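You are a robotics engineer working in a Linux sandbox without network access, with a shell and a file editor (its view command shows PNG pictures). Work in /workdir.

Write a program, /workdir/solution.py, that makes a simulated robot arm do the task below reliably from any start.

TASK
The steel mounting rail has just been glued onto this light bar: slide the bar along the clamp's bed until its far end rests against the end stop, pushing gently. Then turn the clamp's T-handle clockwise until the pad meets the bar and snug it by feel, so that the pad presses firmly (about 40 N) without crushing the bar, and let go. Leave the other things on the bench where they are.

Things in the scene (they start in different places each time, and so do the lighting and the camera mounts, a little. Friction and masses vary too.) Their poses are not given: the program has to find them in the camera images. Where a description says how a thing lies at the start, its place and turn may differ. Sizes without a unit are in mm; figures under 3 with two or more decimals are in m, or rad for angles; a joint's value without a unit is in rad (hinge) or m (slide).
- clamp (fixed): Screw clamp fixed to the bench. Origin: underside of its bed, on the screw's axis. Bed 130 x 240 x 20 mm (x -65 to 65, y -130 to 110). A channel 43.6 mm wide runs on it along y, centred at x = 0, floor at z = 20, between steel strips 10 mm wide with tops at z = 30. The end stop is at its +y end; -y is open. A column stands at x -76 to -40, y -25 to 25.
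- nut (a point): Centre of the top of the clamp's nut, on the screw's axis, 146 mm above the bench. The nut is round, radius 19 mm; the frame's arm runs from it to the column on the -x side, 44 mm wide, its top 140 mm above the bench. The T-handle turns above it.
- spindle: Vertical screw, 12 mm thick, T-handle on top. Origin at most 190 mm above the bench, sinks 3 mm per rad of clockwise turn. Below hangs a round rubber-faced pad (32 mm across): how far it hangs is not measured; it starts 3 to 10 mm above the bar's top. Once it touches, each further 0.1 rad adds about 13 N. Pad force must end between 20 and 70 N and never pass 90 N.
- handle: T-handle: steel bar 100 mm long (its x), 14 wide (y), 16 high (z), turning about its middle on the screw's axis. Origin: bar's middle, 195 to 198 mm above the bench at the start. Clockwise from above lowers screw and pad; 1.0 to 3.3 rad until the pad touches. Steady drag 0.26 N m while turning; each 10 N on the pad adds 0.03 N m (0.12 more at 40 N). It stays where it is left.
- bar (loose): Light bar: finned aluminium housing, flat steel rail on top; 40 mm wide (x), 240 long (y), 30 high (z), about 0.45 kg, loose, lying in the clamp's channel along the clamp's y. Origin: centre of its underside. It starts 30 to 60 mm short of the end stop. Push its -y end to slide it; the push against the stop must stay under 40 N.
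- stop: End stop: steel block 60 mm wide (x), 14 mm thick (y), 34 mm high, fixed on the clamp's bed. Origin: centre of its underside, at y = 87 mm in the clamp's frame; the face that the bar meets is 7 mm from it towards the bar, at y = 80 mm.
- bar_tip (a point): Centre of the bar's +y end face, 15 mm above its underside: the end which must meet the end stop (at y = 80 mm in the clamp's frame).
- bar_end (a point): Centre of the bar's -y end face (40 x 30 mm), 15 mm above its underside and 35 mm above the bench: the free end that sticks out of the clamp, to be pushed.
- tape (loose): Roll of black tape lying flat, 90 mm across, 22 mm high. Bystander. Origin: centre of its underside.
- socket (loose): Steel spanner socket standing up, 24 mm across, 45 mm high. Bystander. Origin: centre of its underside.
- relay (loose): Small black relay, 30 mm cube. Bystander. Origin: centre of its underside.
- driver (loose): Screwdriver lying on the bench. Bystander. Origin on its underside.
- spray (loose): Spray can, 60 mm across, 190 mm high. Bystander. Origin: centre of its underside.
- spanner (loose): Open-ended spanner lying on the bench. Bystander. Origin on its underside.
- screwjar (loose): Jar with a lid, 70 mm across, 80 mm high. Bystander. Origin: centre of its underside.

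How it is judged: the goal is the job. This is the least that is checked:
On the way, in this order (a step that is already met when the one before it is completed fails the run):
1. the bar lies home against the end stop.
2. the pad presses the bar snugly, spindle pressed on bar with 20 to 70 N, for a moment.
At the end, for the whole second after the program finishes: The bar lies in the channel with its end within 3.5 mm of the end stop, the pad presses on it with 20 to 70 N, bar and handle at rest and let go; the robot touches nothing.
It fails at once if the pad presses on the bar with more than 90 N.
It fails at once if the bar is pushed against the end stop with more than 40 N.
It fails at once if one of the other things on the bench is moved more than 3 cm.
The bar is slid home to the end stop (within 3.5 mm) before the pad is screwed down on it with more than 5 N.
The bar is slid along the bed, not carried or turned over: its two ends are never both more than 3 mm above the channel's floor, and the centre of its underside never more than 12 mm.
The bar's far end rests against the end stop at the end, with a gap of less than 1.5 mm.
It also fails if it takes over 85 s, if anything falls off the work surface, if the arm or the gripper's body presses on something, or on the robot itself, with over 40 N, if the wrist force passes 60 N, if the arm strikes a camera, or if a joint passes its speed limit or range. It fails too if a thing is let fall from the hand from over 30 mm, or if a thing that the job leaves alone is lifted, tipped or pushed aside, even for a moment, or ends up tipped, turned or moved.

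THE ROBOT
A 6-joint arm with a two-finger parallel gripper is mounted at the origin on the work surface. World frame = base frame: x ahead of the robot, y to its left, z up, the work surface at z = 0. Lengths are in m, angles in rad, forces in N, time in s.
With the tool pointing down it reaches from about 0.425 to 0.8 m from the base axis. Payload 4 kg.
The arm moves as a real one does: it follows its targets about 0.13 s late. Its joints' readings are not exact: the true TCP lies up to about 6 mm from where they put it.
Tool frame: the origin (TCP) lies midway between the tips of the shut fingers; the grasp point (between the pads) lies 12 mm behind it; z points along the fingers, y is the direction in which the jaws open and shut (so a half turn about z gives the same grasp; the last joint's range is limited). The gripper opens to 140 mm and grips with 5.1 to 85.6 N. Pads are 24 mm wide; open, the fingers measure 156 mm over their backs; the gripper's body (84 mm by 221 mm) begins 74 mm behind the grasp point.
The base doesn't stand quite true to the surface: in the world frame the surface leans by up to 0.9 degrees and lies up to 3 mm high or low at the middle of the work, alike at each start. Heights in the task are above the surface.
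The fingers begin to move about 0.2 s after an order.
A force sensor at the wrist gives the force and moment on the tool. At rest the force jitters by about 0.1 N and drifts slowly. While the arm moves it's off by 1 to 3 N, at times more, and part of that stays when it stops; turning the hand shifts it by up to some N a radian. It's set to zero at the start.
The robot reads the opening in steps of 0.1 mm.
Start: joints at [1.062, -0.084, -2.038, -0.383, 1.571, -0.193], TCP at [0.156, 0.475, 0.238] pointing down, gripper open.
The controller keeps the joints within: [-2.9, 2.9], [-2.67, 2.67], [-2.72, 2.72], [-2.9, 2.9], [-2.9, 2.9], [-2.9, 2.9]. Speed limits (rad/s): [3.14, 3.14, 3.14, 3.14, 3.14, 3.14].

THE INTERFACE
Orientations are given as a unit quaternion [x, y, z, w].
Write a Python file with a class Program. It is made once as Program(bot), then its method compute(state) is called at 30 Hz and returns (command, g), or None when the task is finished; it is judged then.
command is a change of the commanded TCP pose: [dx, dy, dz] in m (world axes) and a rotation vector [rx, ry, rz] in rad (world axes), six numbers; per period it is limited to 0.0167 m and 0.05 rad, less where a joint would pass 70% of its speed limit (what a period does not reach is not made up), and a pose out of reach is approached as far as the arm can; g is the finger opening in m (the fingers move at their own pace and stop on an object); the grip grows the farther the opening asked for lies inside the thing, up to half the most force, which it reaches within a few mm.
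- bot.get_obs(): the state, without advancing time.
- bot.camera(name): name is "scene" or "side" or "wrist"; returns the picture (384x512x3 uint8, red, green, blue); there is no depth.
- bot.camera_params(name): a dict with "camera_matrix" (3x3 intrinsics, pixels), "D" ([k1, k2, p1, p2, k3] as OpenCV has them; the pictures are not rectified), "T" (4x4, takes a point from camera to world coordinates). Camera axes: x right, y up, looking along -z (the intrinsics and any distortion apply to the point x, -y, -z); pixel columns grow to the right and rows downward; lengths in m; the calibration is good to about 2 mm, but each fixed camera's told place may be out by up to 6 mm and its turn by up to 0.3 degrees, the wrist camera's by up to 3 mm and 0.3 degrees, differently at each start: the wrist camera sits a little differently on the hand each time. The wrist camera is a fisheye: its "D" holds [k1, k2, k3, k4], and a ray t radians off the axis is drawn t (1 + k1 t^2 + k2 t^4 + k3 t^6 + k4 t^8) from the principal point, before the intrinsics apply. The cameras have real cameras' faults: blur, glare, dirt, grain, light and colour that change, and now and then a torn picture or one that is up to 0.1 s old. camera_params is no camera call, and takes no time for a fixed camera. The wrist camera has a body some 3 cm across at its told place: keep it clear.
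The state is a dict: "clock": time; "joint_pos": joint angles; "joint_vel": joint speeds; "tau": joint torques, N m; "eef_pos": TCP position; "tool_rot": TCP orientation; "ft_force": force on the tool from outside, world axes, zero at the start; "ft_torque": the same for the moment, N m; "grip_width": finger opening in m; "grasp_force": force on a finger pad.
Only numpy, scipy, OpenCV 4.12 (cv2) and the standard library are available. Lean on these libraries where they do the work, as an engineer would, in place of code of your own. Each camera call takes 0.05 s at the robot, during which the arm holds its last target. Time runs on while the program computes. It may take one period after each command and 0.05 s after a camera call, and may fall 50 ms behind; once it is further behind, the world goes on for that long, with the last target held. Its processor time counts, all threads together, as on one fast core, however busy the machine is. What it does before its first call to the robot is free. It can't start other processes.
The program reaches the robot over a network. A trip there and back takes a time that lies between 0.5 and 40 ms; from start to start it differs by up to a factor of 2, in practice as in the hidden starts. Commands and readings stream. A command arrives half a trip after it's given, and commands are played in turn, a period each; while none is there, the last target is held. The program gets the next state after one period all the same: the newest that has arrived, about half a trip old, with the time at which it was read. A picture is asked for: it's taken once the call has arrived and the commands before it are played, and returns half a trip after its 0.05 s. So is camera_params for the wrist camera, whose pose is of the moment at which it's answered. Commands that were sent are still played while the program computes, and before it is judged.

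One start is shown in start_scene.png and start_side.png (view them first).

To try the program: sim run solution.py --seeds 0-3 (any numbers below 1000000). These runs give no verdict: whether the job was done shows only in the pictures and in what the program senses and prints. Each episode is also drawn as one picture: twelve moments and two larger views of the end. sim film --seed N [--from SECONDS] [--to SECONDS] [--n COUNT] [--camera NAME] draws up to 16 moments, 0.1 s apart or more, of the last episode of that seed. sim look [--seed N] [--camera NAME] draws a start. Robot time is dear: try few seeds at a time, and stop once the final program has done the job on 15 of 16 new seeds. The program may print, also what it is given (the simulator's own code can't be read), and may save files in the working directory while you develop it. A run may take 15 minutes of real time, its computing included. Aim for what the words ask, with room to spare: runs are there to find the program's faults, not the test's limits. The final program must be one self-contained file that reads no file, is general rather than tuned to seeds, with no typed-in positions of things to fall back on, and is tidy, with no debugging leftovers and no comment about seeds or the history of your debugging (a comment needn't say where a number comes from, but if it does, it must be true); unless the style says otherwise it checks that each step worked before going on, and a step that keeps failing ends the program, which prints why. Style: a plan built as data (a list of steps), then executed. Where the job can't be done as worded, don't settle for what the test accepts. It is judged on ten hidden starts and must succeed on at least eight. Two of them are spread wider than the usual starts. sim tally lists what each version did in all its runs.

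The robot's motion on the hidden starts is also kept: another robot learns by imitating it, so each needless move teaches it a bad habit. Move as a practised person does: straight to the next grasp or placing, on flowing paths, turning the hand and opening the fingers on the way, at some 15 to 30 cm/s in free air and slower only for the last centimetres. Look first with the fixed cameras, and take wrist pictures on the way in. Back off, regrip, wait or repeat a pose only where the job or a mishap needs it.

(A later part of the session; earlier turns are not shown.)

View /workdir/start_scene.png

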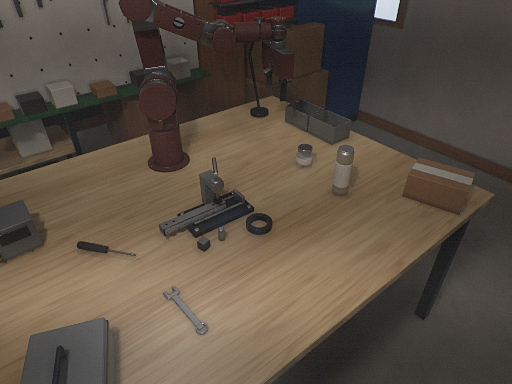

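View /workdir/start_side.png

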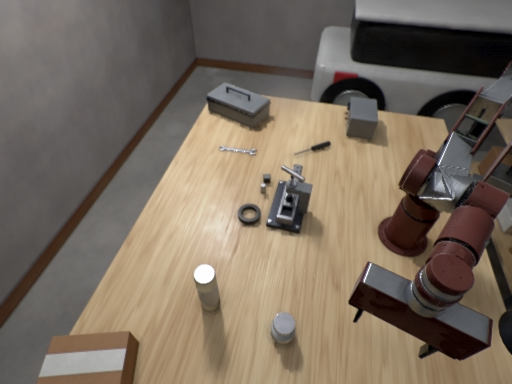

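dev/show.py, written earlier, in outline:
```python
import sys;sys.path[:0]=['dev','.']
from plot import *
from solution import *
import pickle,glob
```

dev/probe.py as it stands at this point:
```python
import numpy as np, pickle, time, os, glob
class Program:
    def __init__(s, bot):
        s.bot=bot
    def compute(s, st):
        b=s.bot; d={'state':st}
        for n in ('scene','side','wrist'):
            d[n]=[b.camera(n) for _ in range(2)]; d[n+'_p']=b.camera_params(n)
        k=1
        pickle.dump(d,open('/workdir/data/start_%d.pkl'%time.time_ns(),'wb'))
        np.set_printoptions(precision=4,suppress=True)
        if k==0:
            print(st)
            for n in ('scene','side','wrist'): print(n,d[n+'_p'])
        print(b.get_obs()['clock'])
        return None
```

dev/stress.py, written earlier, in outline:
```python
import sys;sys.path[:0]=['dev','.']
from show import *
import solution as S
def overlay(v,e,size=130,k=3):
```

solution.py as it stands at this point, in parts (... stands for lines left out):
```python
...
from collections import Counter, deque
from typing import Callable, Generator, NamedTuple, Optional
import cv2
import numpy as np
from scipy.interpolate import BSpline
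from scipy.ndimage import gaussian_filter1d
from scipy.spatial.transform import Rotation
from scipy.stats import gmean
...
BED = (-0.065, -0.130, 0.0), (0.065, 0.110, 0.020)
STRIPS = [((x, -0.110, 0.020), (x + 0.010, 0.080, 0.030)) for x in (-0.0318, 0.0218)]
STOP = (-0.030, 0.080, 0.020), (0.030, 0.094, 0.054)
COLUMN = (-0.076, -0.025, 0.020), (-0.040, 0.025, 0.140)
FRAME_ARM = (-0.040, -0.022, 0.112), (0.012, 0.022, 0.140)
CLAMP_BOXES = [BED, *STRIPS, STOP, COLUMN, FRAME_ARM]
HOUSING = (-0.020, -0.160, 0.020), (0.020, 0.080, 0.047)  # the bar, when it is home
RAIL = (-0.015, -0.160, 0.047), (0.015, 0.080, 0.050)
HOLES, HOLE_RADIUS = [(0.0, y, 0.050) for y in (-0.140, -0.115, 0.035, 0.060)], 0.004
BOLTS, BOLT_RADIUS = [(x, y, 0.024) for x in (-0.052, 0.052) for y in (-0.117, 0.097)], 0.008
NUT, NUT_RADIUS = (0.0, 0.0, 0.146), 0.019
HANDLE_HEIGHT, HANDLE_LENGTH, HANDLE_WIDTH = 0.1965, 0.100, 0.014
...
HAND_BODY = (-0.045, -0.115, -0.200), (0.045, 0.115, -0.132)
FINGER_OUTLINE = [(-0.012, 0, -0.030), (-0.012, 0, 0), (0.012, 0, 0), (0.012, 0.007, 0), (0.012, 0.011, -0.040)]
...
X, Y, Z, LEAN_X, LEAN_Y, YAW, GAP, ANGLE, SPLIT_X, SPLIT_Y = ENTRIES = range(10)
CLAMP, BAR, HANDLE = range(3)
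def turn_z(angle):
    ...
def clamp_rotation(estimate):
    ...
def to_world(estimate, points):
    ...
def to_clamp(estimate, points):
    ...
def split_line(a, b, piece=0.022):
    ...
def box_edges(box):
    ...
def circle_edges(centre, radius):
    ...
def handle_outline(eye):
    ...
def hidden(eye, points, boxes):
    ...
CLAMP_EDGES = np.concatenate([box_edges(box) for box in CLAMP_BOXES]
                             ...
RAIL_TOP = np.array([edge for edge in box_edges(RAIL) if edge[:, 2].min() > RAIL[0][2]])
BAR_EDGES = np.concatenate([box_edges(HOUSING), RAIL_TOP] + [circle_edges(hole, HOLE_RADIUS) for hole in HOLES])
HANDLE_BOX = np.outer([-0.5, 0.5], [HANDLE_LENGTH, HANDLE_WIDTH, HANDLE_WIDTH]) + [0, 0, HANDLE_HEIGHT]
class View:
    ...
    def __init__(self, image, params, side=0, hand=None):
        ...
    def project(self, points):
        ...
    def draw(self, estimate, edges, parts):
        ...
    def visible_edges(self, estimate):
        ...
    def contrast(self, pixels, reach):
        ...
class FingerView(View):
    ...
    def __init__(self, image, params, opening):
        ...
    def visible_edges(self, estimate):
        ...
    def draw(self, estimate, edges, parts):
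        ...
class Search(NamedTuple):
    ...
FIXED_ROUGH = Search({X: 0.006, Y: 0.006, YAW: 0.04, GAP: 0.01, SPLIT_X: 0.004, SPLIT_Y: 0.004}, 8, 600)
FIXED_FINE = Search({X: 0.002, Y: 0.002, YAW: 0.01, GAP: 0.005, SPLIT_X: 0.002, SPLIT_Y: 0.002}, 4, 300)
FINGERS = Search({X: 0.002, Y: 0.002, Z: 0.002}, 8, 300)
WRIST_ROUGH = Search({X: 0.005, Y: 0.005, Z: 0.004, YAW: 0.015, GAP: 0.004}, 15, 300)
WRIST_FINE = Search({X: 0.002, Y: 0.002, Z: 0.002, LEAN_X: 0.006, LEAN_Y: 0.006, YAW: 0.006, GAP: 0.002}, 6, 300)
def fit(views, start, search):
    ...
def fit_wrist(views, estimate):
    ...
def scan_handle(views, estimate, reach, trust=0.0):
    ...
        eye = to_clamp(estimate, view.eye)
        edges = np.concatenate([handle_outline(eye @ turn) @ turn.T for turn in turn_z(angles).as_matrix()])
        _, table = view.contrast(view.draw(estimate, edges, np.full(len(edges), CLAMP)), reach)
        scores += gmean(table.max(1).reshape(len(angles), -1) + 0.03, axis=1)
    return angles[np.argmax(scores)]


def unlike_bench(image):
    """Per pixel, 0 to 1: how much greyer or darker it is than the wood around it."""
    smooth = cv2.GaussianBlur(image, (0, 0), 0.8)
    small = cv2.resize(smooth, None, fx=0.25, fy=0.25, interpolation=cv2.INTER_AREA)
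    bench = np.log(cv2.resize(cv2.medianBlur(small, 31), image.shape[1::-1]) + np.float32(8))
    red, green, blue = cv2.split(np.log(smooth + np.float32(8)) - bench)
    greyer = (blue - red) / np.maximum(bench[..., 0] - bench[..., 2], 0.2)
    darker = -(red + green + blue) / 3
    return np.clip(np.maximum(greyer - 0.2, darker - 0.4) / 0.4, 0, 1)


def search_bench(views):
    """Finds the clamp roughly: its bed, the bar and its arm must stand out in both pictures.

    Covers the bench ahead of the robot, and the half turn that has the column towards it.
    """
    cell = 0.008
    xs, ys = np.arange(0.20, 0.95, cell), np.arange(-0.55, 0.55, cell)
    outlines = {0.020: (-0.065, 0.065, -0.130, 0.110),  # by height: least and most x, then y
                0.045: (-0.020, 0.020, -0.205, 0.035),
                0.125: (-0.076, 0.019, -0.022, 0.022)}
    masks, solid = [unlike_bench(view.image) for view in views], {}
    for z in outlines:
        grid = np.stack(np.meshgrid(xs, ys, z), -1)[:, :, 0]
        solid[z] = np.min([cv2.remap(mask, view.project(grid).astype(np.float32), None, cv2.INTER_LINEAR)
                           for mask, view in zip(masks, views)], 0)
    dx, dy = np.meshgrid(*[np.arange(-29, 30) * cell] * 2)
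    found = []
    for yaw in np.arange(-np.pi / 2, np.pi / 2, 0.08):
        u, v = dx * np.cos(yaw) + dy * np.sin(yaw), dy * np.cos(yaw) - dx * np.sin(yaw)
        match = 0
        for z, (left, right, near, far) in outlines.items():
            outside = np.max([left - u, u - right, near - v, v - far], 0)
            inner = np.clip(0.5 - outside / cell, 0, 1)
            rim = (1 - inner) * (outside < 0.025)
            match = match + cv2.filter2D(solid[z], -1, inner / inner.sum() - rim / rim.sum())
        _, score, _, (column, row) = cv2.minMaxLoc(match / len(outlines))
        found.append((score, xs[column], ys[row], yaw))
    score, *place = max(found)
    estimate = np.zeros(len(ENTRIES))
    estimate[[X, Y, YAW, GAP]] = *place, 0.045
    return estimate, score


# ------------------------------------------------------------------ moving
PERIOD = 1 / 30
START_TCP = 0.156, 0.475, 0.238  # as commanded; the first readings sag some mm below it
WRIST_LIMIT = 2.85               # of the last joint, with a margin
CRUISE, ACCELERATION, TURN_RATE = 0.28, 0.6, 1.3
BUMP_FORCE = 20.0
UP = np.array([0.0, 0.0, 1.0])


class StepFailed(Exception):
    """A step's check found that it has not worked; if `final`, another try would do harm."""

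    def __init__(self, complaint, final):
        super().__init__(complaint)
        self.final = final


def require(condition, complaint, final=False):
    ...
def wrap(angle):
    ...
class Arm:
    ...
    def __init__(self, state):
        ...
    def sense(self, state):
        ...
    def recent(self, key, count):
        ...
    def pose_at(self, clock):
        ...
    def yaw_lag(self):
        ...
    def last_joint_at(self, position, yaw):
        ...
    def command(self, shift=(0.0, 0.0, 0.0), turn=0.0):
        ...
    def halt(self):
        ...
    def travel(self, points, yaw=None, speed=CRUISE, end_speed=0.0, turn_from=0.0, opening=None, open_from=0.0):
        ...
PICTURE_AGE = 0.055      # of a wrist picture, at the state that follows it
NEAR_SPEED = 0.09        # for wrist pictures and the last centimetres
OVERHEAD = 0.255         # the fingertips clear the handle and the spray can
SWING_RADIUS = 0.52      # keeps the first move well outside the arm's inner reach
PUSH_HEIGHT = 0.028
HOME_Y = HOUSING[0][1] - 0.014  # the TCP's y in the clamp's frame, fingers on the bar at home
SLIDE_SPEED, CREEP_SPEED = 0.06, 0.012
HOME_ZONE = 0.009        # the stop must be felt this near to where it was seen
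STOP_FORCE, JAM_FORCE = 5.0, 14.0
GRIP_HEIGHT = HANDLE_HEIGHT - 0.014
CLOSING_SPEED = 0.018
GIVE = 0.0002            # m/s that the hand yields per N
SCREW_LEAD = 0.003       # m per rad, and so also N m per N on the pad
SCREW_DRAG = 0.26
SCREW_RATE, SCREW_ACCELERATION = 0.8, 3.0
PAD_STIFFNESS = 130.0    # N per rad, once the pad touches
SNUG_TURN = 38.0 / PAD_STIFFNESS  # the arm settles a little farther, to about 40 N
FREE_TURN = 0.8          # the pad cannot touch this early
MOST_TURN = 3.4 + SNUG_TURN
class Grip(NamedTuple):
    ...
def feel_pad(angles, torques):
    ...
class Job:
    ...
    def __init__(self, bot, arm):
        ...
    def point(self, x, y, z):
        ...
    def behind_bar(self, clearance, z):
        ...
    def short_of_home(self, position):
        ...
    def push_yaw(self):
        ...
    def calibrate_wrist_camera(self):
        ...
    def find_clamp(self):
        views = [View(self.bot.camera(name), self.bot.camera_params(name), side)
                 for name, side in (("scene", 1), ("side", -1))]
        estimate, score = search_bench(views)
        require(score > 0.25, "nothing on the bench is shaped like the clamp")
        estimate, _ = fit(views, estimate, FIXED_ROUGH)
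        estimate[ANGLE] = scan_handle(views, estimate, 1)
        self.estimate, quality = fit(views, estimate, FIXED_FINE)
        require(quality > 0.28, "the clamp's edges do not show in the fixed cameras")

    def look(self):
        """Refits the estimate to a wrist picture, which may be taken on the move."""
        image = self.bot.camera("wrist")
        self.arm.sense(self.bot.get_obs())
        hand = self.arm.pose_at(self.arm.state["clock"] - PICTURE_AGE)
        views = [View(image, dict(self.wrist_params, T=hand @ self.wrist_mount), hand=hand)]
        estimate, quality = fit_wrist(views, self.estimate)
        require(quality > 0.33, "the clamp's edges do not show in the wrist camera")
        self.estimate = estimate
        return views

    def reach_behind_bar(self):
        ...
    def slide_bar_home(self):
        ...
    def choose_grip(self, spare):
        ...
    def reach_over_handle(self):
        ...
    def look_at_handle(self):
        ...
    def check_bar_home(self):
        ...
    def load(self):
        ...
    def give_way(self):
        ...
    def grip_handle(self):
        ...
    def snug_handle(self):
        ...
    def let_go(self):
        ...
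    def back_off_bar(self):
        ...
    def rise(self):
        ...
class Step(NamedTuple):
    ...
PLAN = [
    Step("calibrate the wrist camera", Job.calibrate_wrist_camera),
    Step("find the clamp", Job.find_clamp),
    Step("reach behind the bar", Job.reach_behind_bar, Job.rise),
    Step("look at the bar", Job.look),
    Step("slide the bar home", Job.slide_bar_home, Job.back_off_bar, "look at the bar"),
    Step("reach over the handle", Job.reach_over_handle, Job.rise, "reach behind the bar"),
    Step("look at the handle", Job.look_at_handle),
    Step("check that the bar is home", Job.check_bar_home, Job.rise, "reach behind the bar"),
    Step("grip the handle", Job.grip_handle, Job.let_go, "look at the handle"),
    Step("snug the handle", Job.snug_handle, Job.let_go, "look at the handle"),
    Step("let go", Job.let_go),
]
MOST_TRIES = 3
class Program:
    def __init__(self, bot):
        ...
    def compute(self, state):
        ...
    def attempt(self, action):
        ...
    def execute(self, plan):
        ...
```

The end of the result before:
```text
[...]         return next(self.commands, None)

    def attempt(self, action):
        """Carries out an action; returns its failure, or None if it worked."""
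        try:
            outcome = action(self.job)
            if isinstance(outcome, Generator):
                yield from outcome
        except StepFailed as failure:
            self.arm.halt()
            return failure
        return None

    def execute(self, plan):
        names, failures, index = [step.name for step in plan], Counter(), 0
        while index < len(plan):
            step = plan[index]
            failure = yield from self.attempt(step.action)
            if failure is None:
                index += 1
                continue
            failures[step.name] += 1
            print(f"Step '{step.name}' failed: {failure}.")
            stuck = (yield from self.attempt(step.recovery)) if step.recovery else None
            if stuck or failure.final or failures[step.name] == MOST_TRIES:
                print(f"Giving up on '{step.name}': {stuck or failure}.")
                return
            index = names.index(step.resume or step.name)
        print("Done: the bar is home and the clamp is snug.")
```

```bash
cd /workdir; export OPENBLAS_NUM_THREADS=1; python3 -c "
import sys;sys.path[:0]=['dev','.']
from show import *
for f in sorted(glob.glob('data/run_*'))[5:]:
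    D,_=load(f);s=np.flatnonzero(D['name']=='slide the bar home');e=D['est'][s[3]];a=clamp_rotation(e).apply([0,1,0])
    i=np.arange(s[12],s[-1]+12);p=-D['ft_force'][i]@a;y=to_clamp(e,D['eef_pos'][i])[:,1];m=np.median(p[:-12]);free=p[-1]
    pre=(y<y.max()-.0007)&(np.arange(len(i))<np.argmax(y));k=len(i)-12
    print(f[-9:],'noise in zone %.1f, anywhere %.1f; peak %.1f; advance in last 3 periods %.2f mm; yaw %.2f; z %.1f'%((p[pre&(y>y.max()-.01)]-m).max(),(p[pre]-m).max(),p.max()-m,1e3*(y[k]-y[k-3]),e[YAW],1e3*D['eef_pos'][s[-1],2]))
"; sim run solution.py --seeds 100-107
```

```text
06194.pkl noise in zone 0.5, anywhere 1.3; peak 7.2; advance in last 3 periods 0.02 mm; yaw -0.09; z 31.1
00538.pkl noise in zone 0.7, anywhere 2.3; peak 7.1; advance in last 3 periods 0.12 mm; yaw -0.19; z 28.9
07711.pkl noise in zone 0.5, anywhere 1.6; peak 7.9; advance in last 3 periods 0.02 mm; yaw 0.20; z 25.5
39340.pkl noise in zone 0.7, anywhere 2.1; peak 8.5; advance in last 3 periods 0.00 mm; yaw -0.16; z 25.5
06638.pkl noise in zone 0.8, anywhere 0.8; peak 7.6; advance in last 3 periods -0.02 mm; yaw 0.19; z 30.0
35431.pkl noise in zone 0.3, anywhere 1.5; peak 7.6; advance in last 3 periods 0.03 mm; yaw -0.25; z 28.6
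29206.pkl noise in zone 1.0, anywhere 1.4; peak 7.4; advance in last 3 periods -0.02 mm; yaw 0.19; z 28.3
12120.pkl noise in zone 0.4, anywhere 2.8; peak 7.6; advance in last 3 periods 0.03 mm; yaw -0.17; z 29.7
32843.pkl noise in zone 0.9, anywhere 2.3; peak 7.8; advance in last 3 periods 0.04 mm; yaw -0.16; z 24.9
77227.pkl noise in zone 0.5, anywhere 1.5; peak 7.1; advance in last 3 periods 0.02 mm; yaw -0.23; z 39.1
30785.pkl noise in zone 0.3, anywhere 1.3; peak 7.7; advance in last 3 periods -0.04 mm; yaw 0.25; z 27.9
40732.pkl noise in zone 0.4, anywhere 0.8; peak 7.8; advance in last 3 periods -0.03 mm; yaw -0.32; z 25.5
seed 100: ran (15.46 s, 0.34 s of it while the program computed)
  peaks (forces smoothed over 0.04 s; joint_speed as a share of its limit): {'wrist_N': 16.99, 'joint_speed': 0.39}
  printed:
    The pad touched after 2.21 rad and is felt to press with 36 N.
    Done: the bar is home and the clamp is snug.
seed 101: ran (14.42 s, 0.15 s of it while the program computed)
  peaks (forces smoothed over 0.04 s; joint_speed as a share of its limit): {'wrist_N': 17.92, 'joint_speed': 0.26}
  printed:
    The pad touched after 1.30 rad and is felt to press with 38 N.
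    Done: the bar is home and the clamp is snug.
seed 102: ran (15.5 s, 0.42 s of it while the program computed)
  peaks (forces smoothed over 0.04 s; joint_speed as a share of its limit): {'wrist_N': 17.07, 'joint_speed': 0.31}
  printed:
    The pad touched after 1.98 rad and is felt to press with 36 N.
    Done: the bar is home and the clamp is snug.
seed 103: ran (16.19 s, 0.23 s of it while the program computed)
  peaks (forces smoothed over 0.04 s; joint_speed as a share of its limit): {'wrist_N': 10.81, 'joint_speed': 0.3}
  printed:
    The pad touched after 2.43 rad and is felt to press with 37 N.
    Done: the bar is home and the clamp is snug.
seed 104: ran (2.21 s, 0.39 s of it while the program computed)
  peaks (forces smoothed over 0.04 s; joint_speed as a share of its limit): {'wrist_N': 0.11, 'joint_speed': 0.0}
  printed:
    Step 'find the clamp' failed: nothing on the bench is shaped like the clamp.
    Step 'find the clamp' failed: nothing on the bench is shaped like the clamp.
    Step 'find the clamp' failed: nothing on the bench is shaped like the clamp.
    Giving up on 'find the clamp': nothing on the bench is shaped like the clamp.
seed 105: ran (15.22 s, 0.17 s of it while the program computed)
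  peaks (forces smoothed over 0.04 s; joint_speed as a share of its limit): {'wrist_N': 8.58, 'joint_speed': 0.32}
  printed:
    The pad touched after 2.00 rad and is felt to press with 37 N.
    Done: the bar is home and the clamp is snug.
seed 106: ran (16.87 s, 0.18 s of it while the program computed)
  peaks (forces smoothed over 0.04 s; joint_speed as a share of its limit): {'wrist_N': 20.68, 'joint_speed': 0.25}
  printed:
    The pad touched after 2.70 rad and is felt to press with 38 N.
    Done: the bar is home and the clamp is snug.
seed 107: ran (17.31 s, 0.22 s of it while the program computed)
  peaks (forces smoothed over 0.04 s; joint_speed as a share of its limit): {'wrist_N': 7.86, 'joint_speed': 0.27}
  printed:
    The pad touched after 3.10 rad and is felt to press with 37 N.
    Done: the bar is home and the clamp is snug.
seed 100 drawn, picture: /workdir/pics/film_40_100.png
seed 101 drawn, picture: /workdir/pics/film_40_101.png
seed 102 drawn, picture: /workdir/pics/film_40_102.png
seed 103 drawn, picture: /workdir/pics/film_40_103.png
seed 105 drawn, picture: /workdir/pics/film_40_105.png
seed 106 drawn, picture: /workdir/pics/film_40_106.png
seed 107 drawn, picture: /workdir/pics/film_40_107.png
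8 run
```

```bash
cd /workdir; export OPENBLAS_NUM_THREADS=1; sim run dev/probe.py --seeds 104 >/dev/null; python3 -c "
import sys;sys.path[:0]=['dev','.']
from show import *
d=pickle.load(open(sorted(glob.glob('data/start_*'))[-1],'rb'))
v=[View(d[n][0],d[n+'_p'],s) for n,s in(('scene',1),('side',-1))];print(search_bench(v))
cv2.imwrite('z.png',cv2.resize(np.vstack([np.hstack([x.image[...,::-1] for x in v]),np.hstack([np.dstack([unlike_bench(x.image)*255]*3) for x in v])]).astype(np.uint8),None,fx=1.6,fy=1.6))"
```

View /workdir/z.png

```text
(array([ 0.768 , -0.55  ,  0.    ,  0.    ,  0.    , -0.1308,  0.045 ,  0.    ,  0.    ,  0.    ]), 0.22835414111614227)
```

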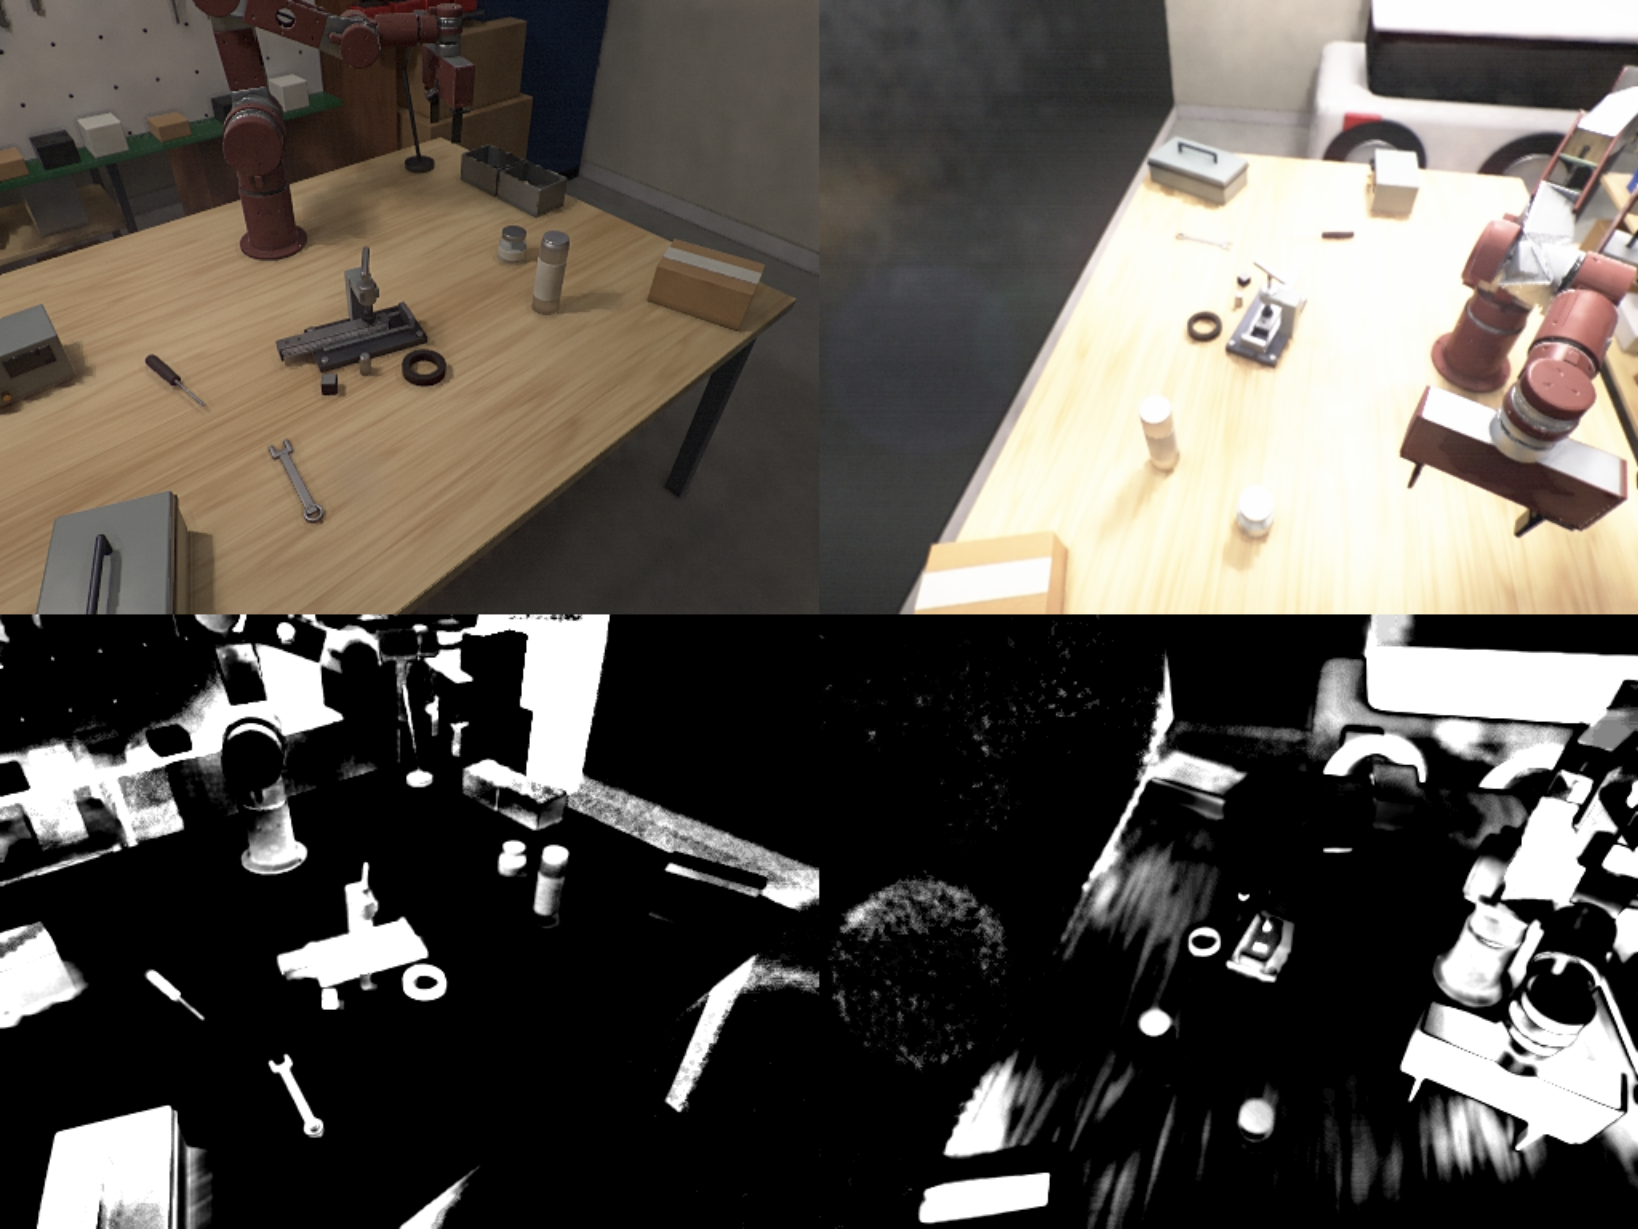

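```bash
cd /workdir; export OPENBLAS_NUM_THREADS=1; sim run dev/probe.py --seeds 200-215 >/dev/null; cp solution.py dev/v1.py; python3 - <<'E'
s=open('solution.py').read()
a=s.index("def unlike_bench");b=s.index("# ------------------------------------------------------------------ moving")
s=s[:a]+'''def unlike_bench(image):
    """Per pixel, 0 to 1: how much greyer or darker it is than the wood around it."""
    smooth = cv2.GaussianBlur(image, (0, 0), 0.8)
    small = cv2.resize(smooth, None, fx=0.25, fy=0.25, interpolation=cv2.INTER_AREA)
    bench = cv2.resize(cv2.medianBlur(small, 31), image.shape[1::-1]) + np.float32(8)
    red, green, blue = cv2.split(np.log((smooth + np.float32(8)) / bench))
    burnt_out = np.clip((bench[..., 1] - 220) / 30, 0, 1)
    greyer = (blue - red) / np.maximum(np.log(bench[..., 0] / bench[..., 2]), 0.2 + 0.2 * burnt_out)
    darker = -(red + green + blue) / 3 / (0.4 - 0.3 * burnt_out)
    return np.clip(np.maximum(greyer / 0.4 - 0.5, darker - 1), 0, 1)


def search_bench(views):
    """Rough estimates of the clamp, from where its bed, the bar and its arm stand out.

    Gives the best from both pictures and, since glare may spoil one, the best from each alone.
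    Covers the arm's reach ahead, and the half turn that has the column towards the robot.
    """
    cell = 0.008
    xs, ys = np.meshgrid(np.arange(0.15, 0.95, cell), np.arange(-0.6, 0.6, cell))
    in_reach = np.uint8((np.abs(np.hypot(xs, ys) - 0.6) < 0.22) & (xs > 0.25) & (np.abs(ys) < 0.45))
    outlines = {0.020: (-0.065, 0.065, -0.130, 0.110),  # by height: least and most x, then y
                0.045: (-0.020, 0.020, -0.205, 0.035),
                0.125: (-0.076, 0.019, -0.022, 0.022)}
    masks, solid = [unlike_bench(view.image) for view in views], {}
    for z in outlines:
        grid = np.dstack([xs, ys, np.full_like(xs, z)])
        seen = [cv2.remap(mask, view.project(grid).astype(np.float32), None, cv2.INTER_LINEAR)
                for mask, view in zip(masks, views)]
        solid[z] = cv2.merge([np.min(seen, 0), *seen])
    dx, dy = np.meshgrid(*[np.arange(-29, 30) * cell] * 2)
    found = []
    for yaw in np.arange(-np.pi / 2, np.pi / 2, 0.1):
        u, v = dx * np.cos(yaw) + dy * np.sin(yaw), dy * np.cos(yaw) - dx * np.sin(yaw)
        matches = 0
        for z, (left, right, near, far) in outlines.items():
            outside = np.max([left - u, u - right, near - v, v - far], 0)
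            inner = np.clip(0.5 - outside / cell, 0, 1)
            rim = (1 - inner) * (outside < 0.025)
            matches = matches + cv2.filter2D(solid[z], -1, inner / inner.sum() - rim / rim.sum())
        peaks = [cv2.minMaxLoc(match, in_reach)[1::2] for match in cv2.split(matches)]
        found.append([(score, xs[row, column], ys[row, column], yaw) for score, (column, row) in peaks])
    estimates = np.zeros((len(views) + 1, len(ENTRIES)))
    estimates[:, [X, Y, YAW]] = [max(peaks)[1:] for peaks in zip(*found)]
    estimates[:, GAP] = 0.045
    return estimates


def fit_fixed(views):
    """Fits each rough estimate to the fixed cameras' pictures, and keeps the best."""
    fits = [fit(views, fit(views, rough, FIXED_ROUGH)[0], FIXED_ROUGH) for rough in search_bench(views)]
    estimate, _ = max(fits, key=lambda found: found[1])
    estimate[ANGLE] = scan_handle(views, estimate, 1)
    return fit(views, estimate, FIXED_FINE)


'''+s[b:]
a=s.index("        estimate, score = search_bench(views)");b=s.index("    def look(self)")
s=s[:a]+'''        self.estimate, quality = fit_fixed(views)
        require(quality > 0.28, "the clamp does not show in the fixed cameras")

'''+s[b:]
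open('solution.py','w').write(s)
E
cat > dev/tf2.py <<'E'
import sys;sys.path[:0]=['dev','.']
from stress import *
import time
rng=np.random.default_rng(0)
def burn(im,g,veil):
    m=np.median(im[150:260,200:330,1]);lin=(im/255.)**2.2/(m/255)**2.2*g+veil
    return (255*np.clip(lin,0,1)**(1/2.2)).astype(np.uint8)
def crush(im):
    m=im.mean();return np.clip((im-.3*m)*35/m+rng.normal(size=im.shape)*4,0,255).astype(np.uint8)
def blank(im): return np.clip(230+rng.normal(size=im.shape)*3,0,255).astype(np.uint8)
I=lambda x:x;B=lambda x:burn(x,1.8,.15)
cases={'plain':(I,I),'burn scene':(B,I),'burn side':(I,B),'burn both':(B,B),'crush':(crush,crush),'no scene':(blank,I),'no side':(I,blank)}
S=[]
for f in sorted(glob.glob('data/start_*')):
    d=pickle.load(open(f,'rb'));S.append([(d[n][0],d[n+'_p']) for n in('scene','side')])
for f in sorted(glob.glob('data/run_*'))[-4:]: S.append([a[:2] for a in load(f)[1][0][0]])
ref={};O=[]
for name,fs in cases.items():
    R_=[]
    for k,s in enumerate(S):
        t=time.time();v=[View(fn(im),p,sd) for fn,(im,p),sd in zip(fs,s,(1,-1))];e,q=fit_fixed(v);t=time.time()-t
        r=ref.setdefault(k,e);R_.append([1e3*np.linalg.norm((e-r)[:2]),abs(e-r)[YAW],1e3*abs(e-r)[GAP],abs(wrap(2*(e-r)[ANGLE]))/2,q,t])
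        if name=='plain':
            if 12<=k<30:O+=[overlay(x,e,110,2) for x in v]
            print(k,e[[X,Y,YAW,GAP,ANGLE]],round(q,2),'cands',(1e3*np.linalg.norm(search_bench(v)[:,:2]-e[:2],axis=1)).round())
    R_=np.array(R_);bad=R_[:,0]>14
    print(name,'bad',bad.sum(),'q of bad',R_[bad,4].round(2),'max err',R_[~bad,:4].max(0).round(3),'q min',R_[~bad,4].min().round(2),'t',R_[:,5].mean().round(2))
cv2.imwrite('z.png',np.vstack([np.hstack(O[i:i+6]) for i in range(0,36,6)]))
E
python3 dev/tf2.py
```

View /workdir/z.png

```text
0 [ 0.5259  0.0441 -0.3416  0.033  -0.2805] 0.52 cands [ 9. 20.  4.]
1 [ 0.6213  0.0164 -0.2832  0.039  -0.6732] 0.52 cands [1. 1. 1.]
2 [ 0.6402  0.1441  0.3172  0.0459 -0.7293] 0.52 cands [ 2. 13.  2.]
3 [ 0.4507  0.094   0.0574  0.0447 -0.6732] 0.49 cands [5. 4. 5.]
4 [ 0.5196  0.1056 -0.2939  0.0494 -0.8976] 0.52 cands [ 2. 19. 16.]
5 [ 0.4963  0.1488 -0.1561  0.0474 -0.4488] 0.51 cands [ 5.  4. 13.]
6 [ 0.4368  0.2299  0.2008  0.0453 -0.1683] 0.45 cands [ 7.  2. 15.]
7 [ 0.525  -0.0101 -0.089   0.0405 -0.3927] 0.5 cands [2. 7. 6.]
8 [ 0.4787  0.0666 -0.1918  0.0347 -0.0561] 0.45 cands [3. 5. 8.]
9 [ 0.5202  0.0039  0.1934  0.0319 -0.6171] 0.53 cands [ 5. 19.  7.]
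10 [ 0.5141  0.1498 -0.3302  0.032  -0.0561] 0.47 cands [ 7. 20.  4.]
11 [ 0.6311  0.1036 -0.253   0.057  -0.7854] 0.56 cands [ 1. 12. 18.]
12 [ 0.4905 -0.0254 -0.272   0.0363 -0.3366] 0.47 cands [26.  4. 34.]
13 [ 0.6308  0.0562 -0.1863  0.0316 -0.4488] 0.46 cands [12.  8. 12.]
14 [ 0.5232  0.0554  0.0592  0.042  -0.3366] 0.47 cands [ 3. 13.  8.]
15 [ 0.4334 -0.0712  0.1185  0.0435 -0.2805] 0.48 cands [ 3. 11.  3.]
16 [ 0.6511  0.108  -0.2367  0.041  -0.8415] 0.49 cands [ 6. 14. 13.]
17 [ 0.5841  0.1332 -0.2254  0.0543 -0.7293] 0.48 cands [15. 15. 92.]
18 [ 0.5748 -0.0427  0.05    0.0438 -0.7854] 0.5 cands [ 5. 17. 15.]
19 [ 0.476   0.1304 -0.1971  0.0513 -0.561 ] 0.48 cands [6. 3. 6.]
20 [ 0.6752 -0.0233 -0.135   0.0549 -0.3366] 0.49 cands [ 9. 15. 10.]
21 [ 0.5252  0.02    0.0229  0.0343 -0.7854] 0.51 cands [ 4. 26. 12.]
22 [ 0.6442  0.131  -0.3447  0.0385 -0.4488] 0.45 cands [10.  8. 10.]
23 [ 0.4871  0.2013  0.0831  0.0419 -0.2244] 0.46 cands [2. 9. 2.]
24 [ 0.6625 -0.0308  0.0945  0.0283 -0.8415] 0.49 cands [ 1. 18.  1.]
25 [ 0.4671  0.0565 -0.0755  0.0331 -0.561 ] 0.45 cands [ 5. 11. 13.]
26 [ 0.4575 -0.0702  0.1868  0.0519 -0.5049] 0.5 cands [ 4. 20.  4.]
27 [ 0.6022 -0.0266  0.2393  0.0551 -0.7854] 0.5 cands [ 5. 16. 14.]
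28 [ 0.4966  0.0518  0.2773  0.0345 -0.7293] 0.46 cands [ 5. 11. 13.]
29 [ 0.4962  0.1488 -0.1547  0.0471 -0.4488] 0.51 cands [ 4.  4. 13.]
30 [ 0.4945  0.0415 -0.2263  0.053  -0.8415] 0.44 cands [ 2.  2. 19.]
31 [ 0.5075 -0.0429  0.2502  0.0424 -0.9537] 0.49 cands [ 4.  6. 24.]
32 [ 0.563   0.0856 -0.3183  0.0564 -0.1122] 0.45 cands [ 6.  6. 43.]
plain bad 0 q of bad [] max err [0. 0. 0. 0.] q min 0.44 t 0.5
burn scene bad 1 q of bad [0.24] max err [ 7.189  0.011 15.616  0.224] q min 0.31 t 0.49
burn side bad 0 q of bad [] max err [1.886 0.012 2.049 0.112] q min 0.39 t 0.48
burn both bad 16 q of bad [0.15 0.38 0.18 0.19 0.1  0.15 0.17 0.16 0.32 0.35 0.17 0.19 0.28 0.16 0.19 0.29] max err [ 6.876  0.139 36.226  0.224] q min 0.18 t 0.53
crush bad 0 q of bad [] max err [2.226 0.007 2.572 0.168] q min 0.4 t 0.5
no scene bad 2 q of bad [0.19 0.42] max err [13.776  0.02   6.432  0.28 ] q min 0.38 t 0.5
no side bad 0 q of bad [] max err [11.73   0.014  2.206  0.112] q min 0.36 t 0.51
```

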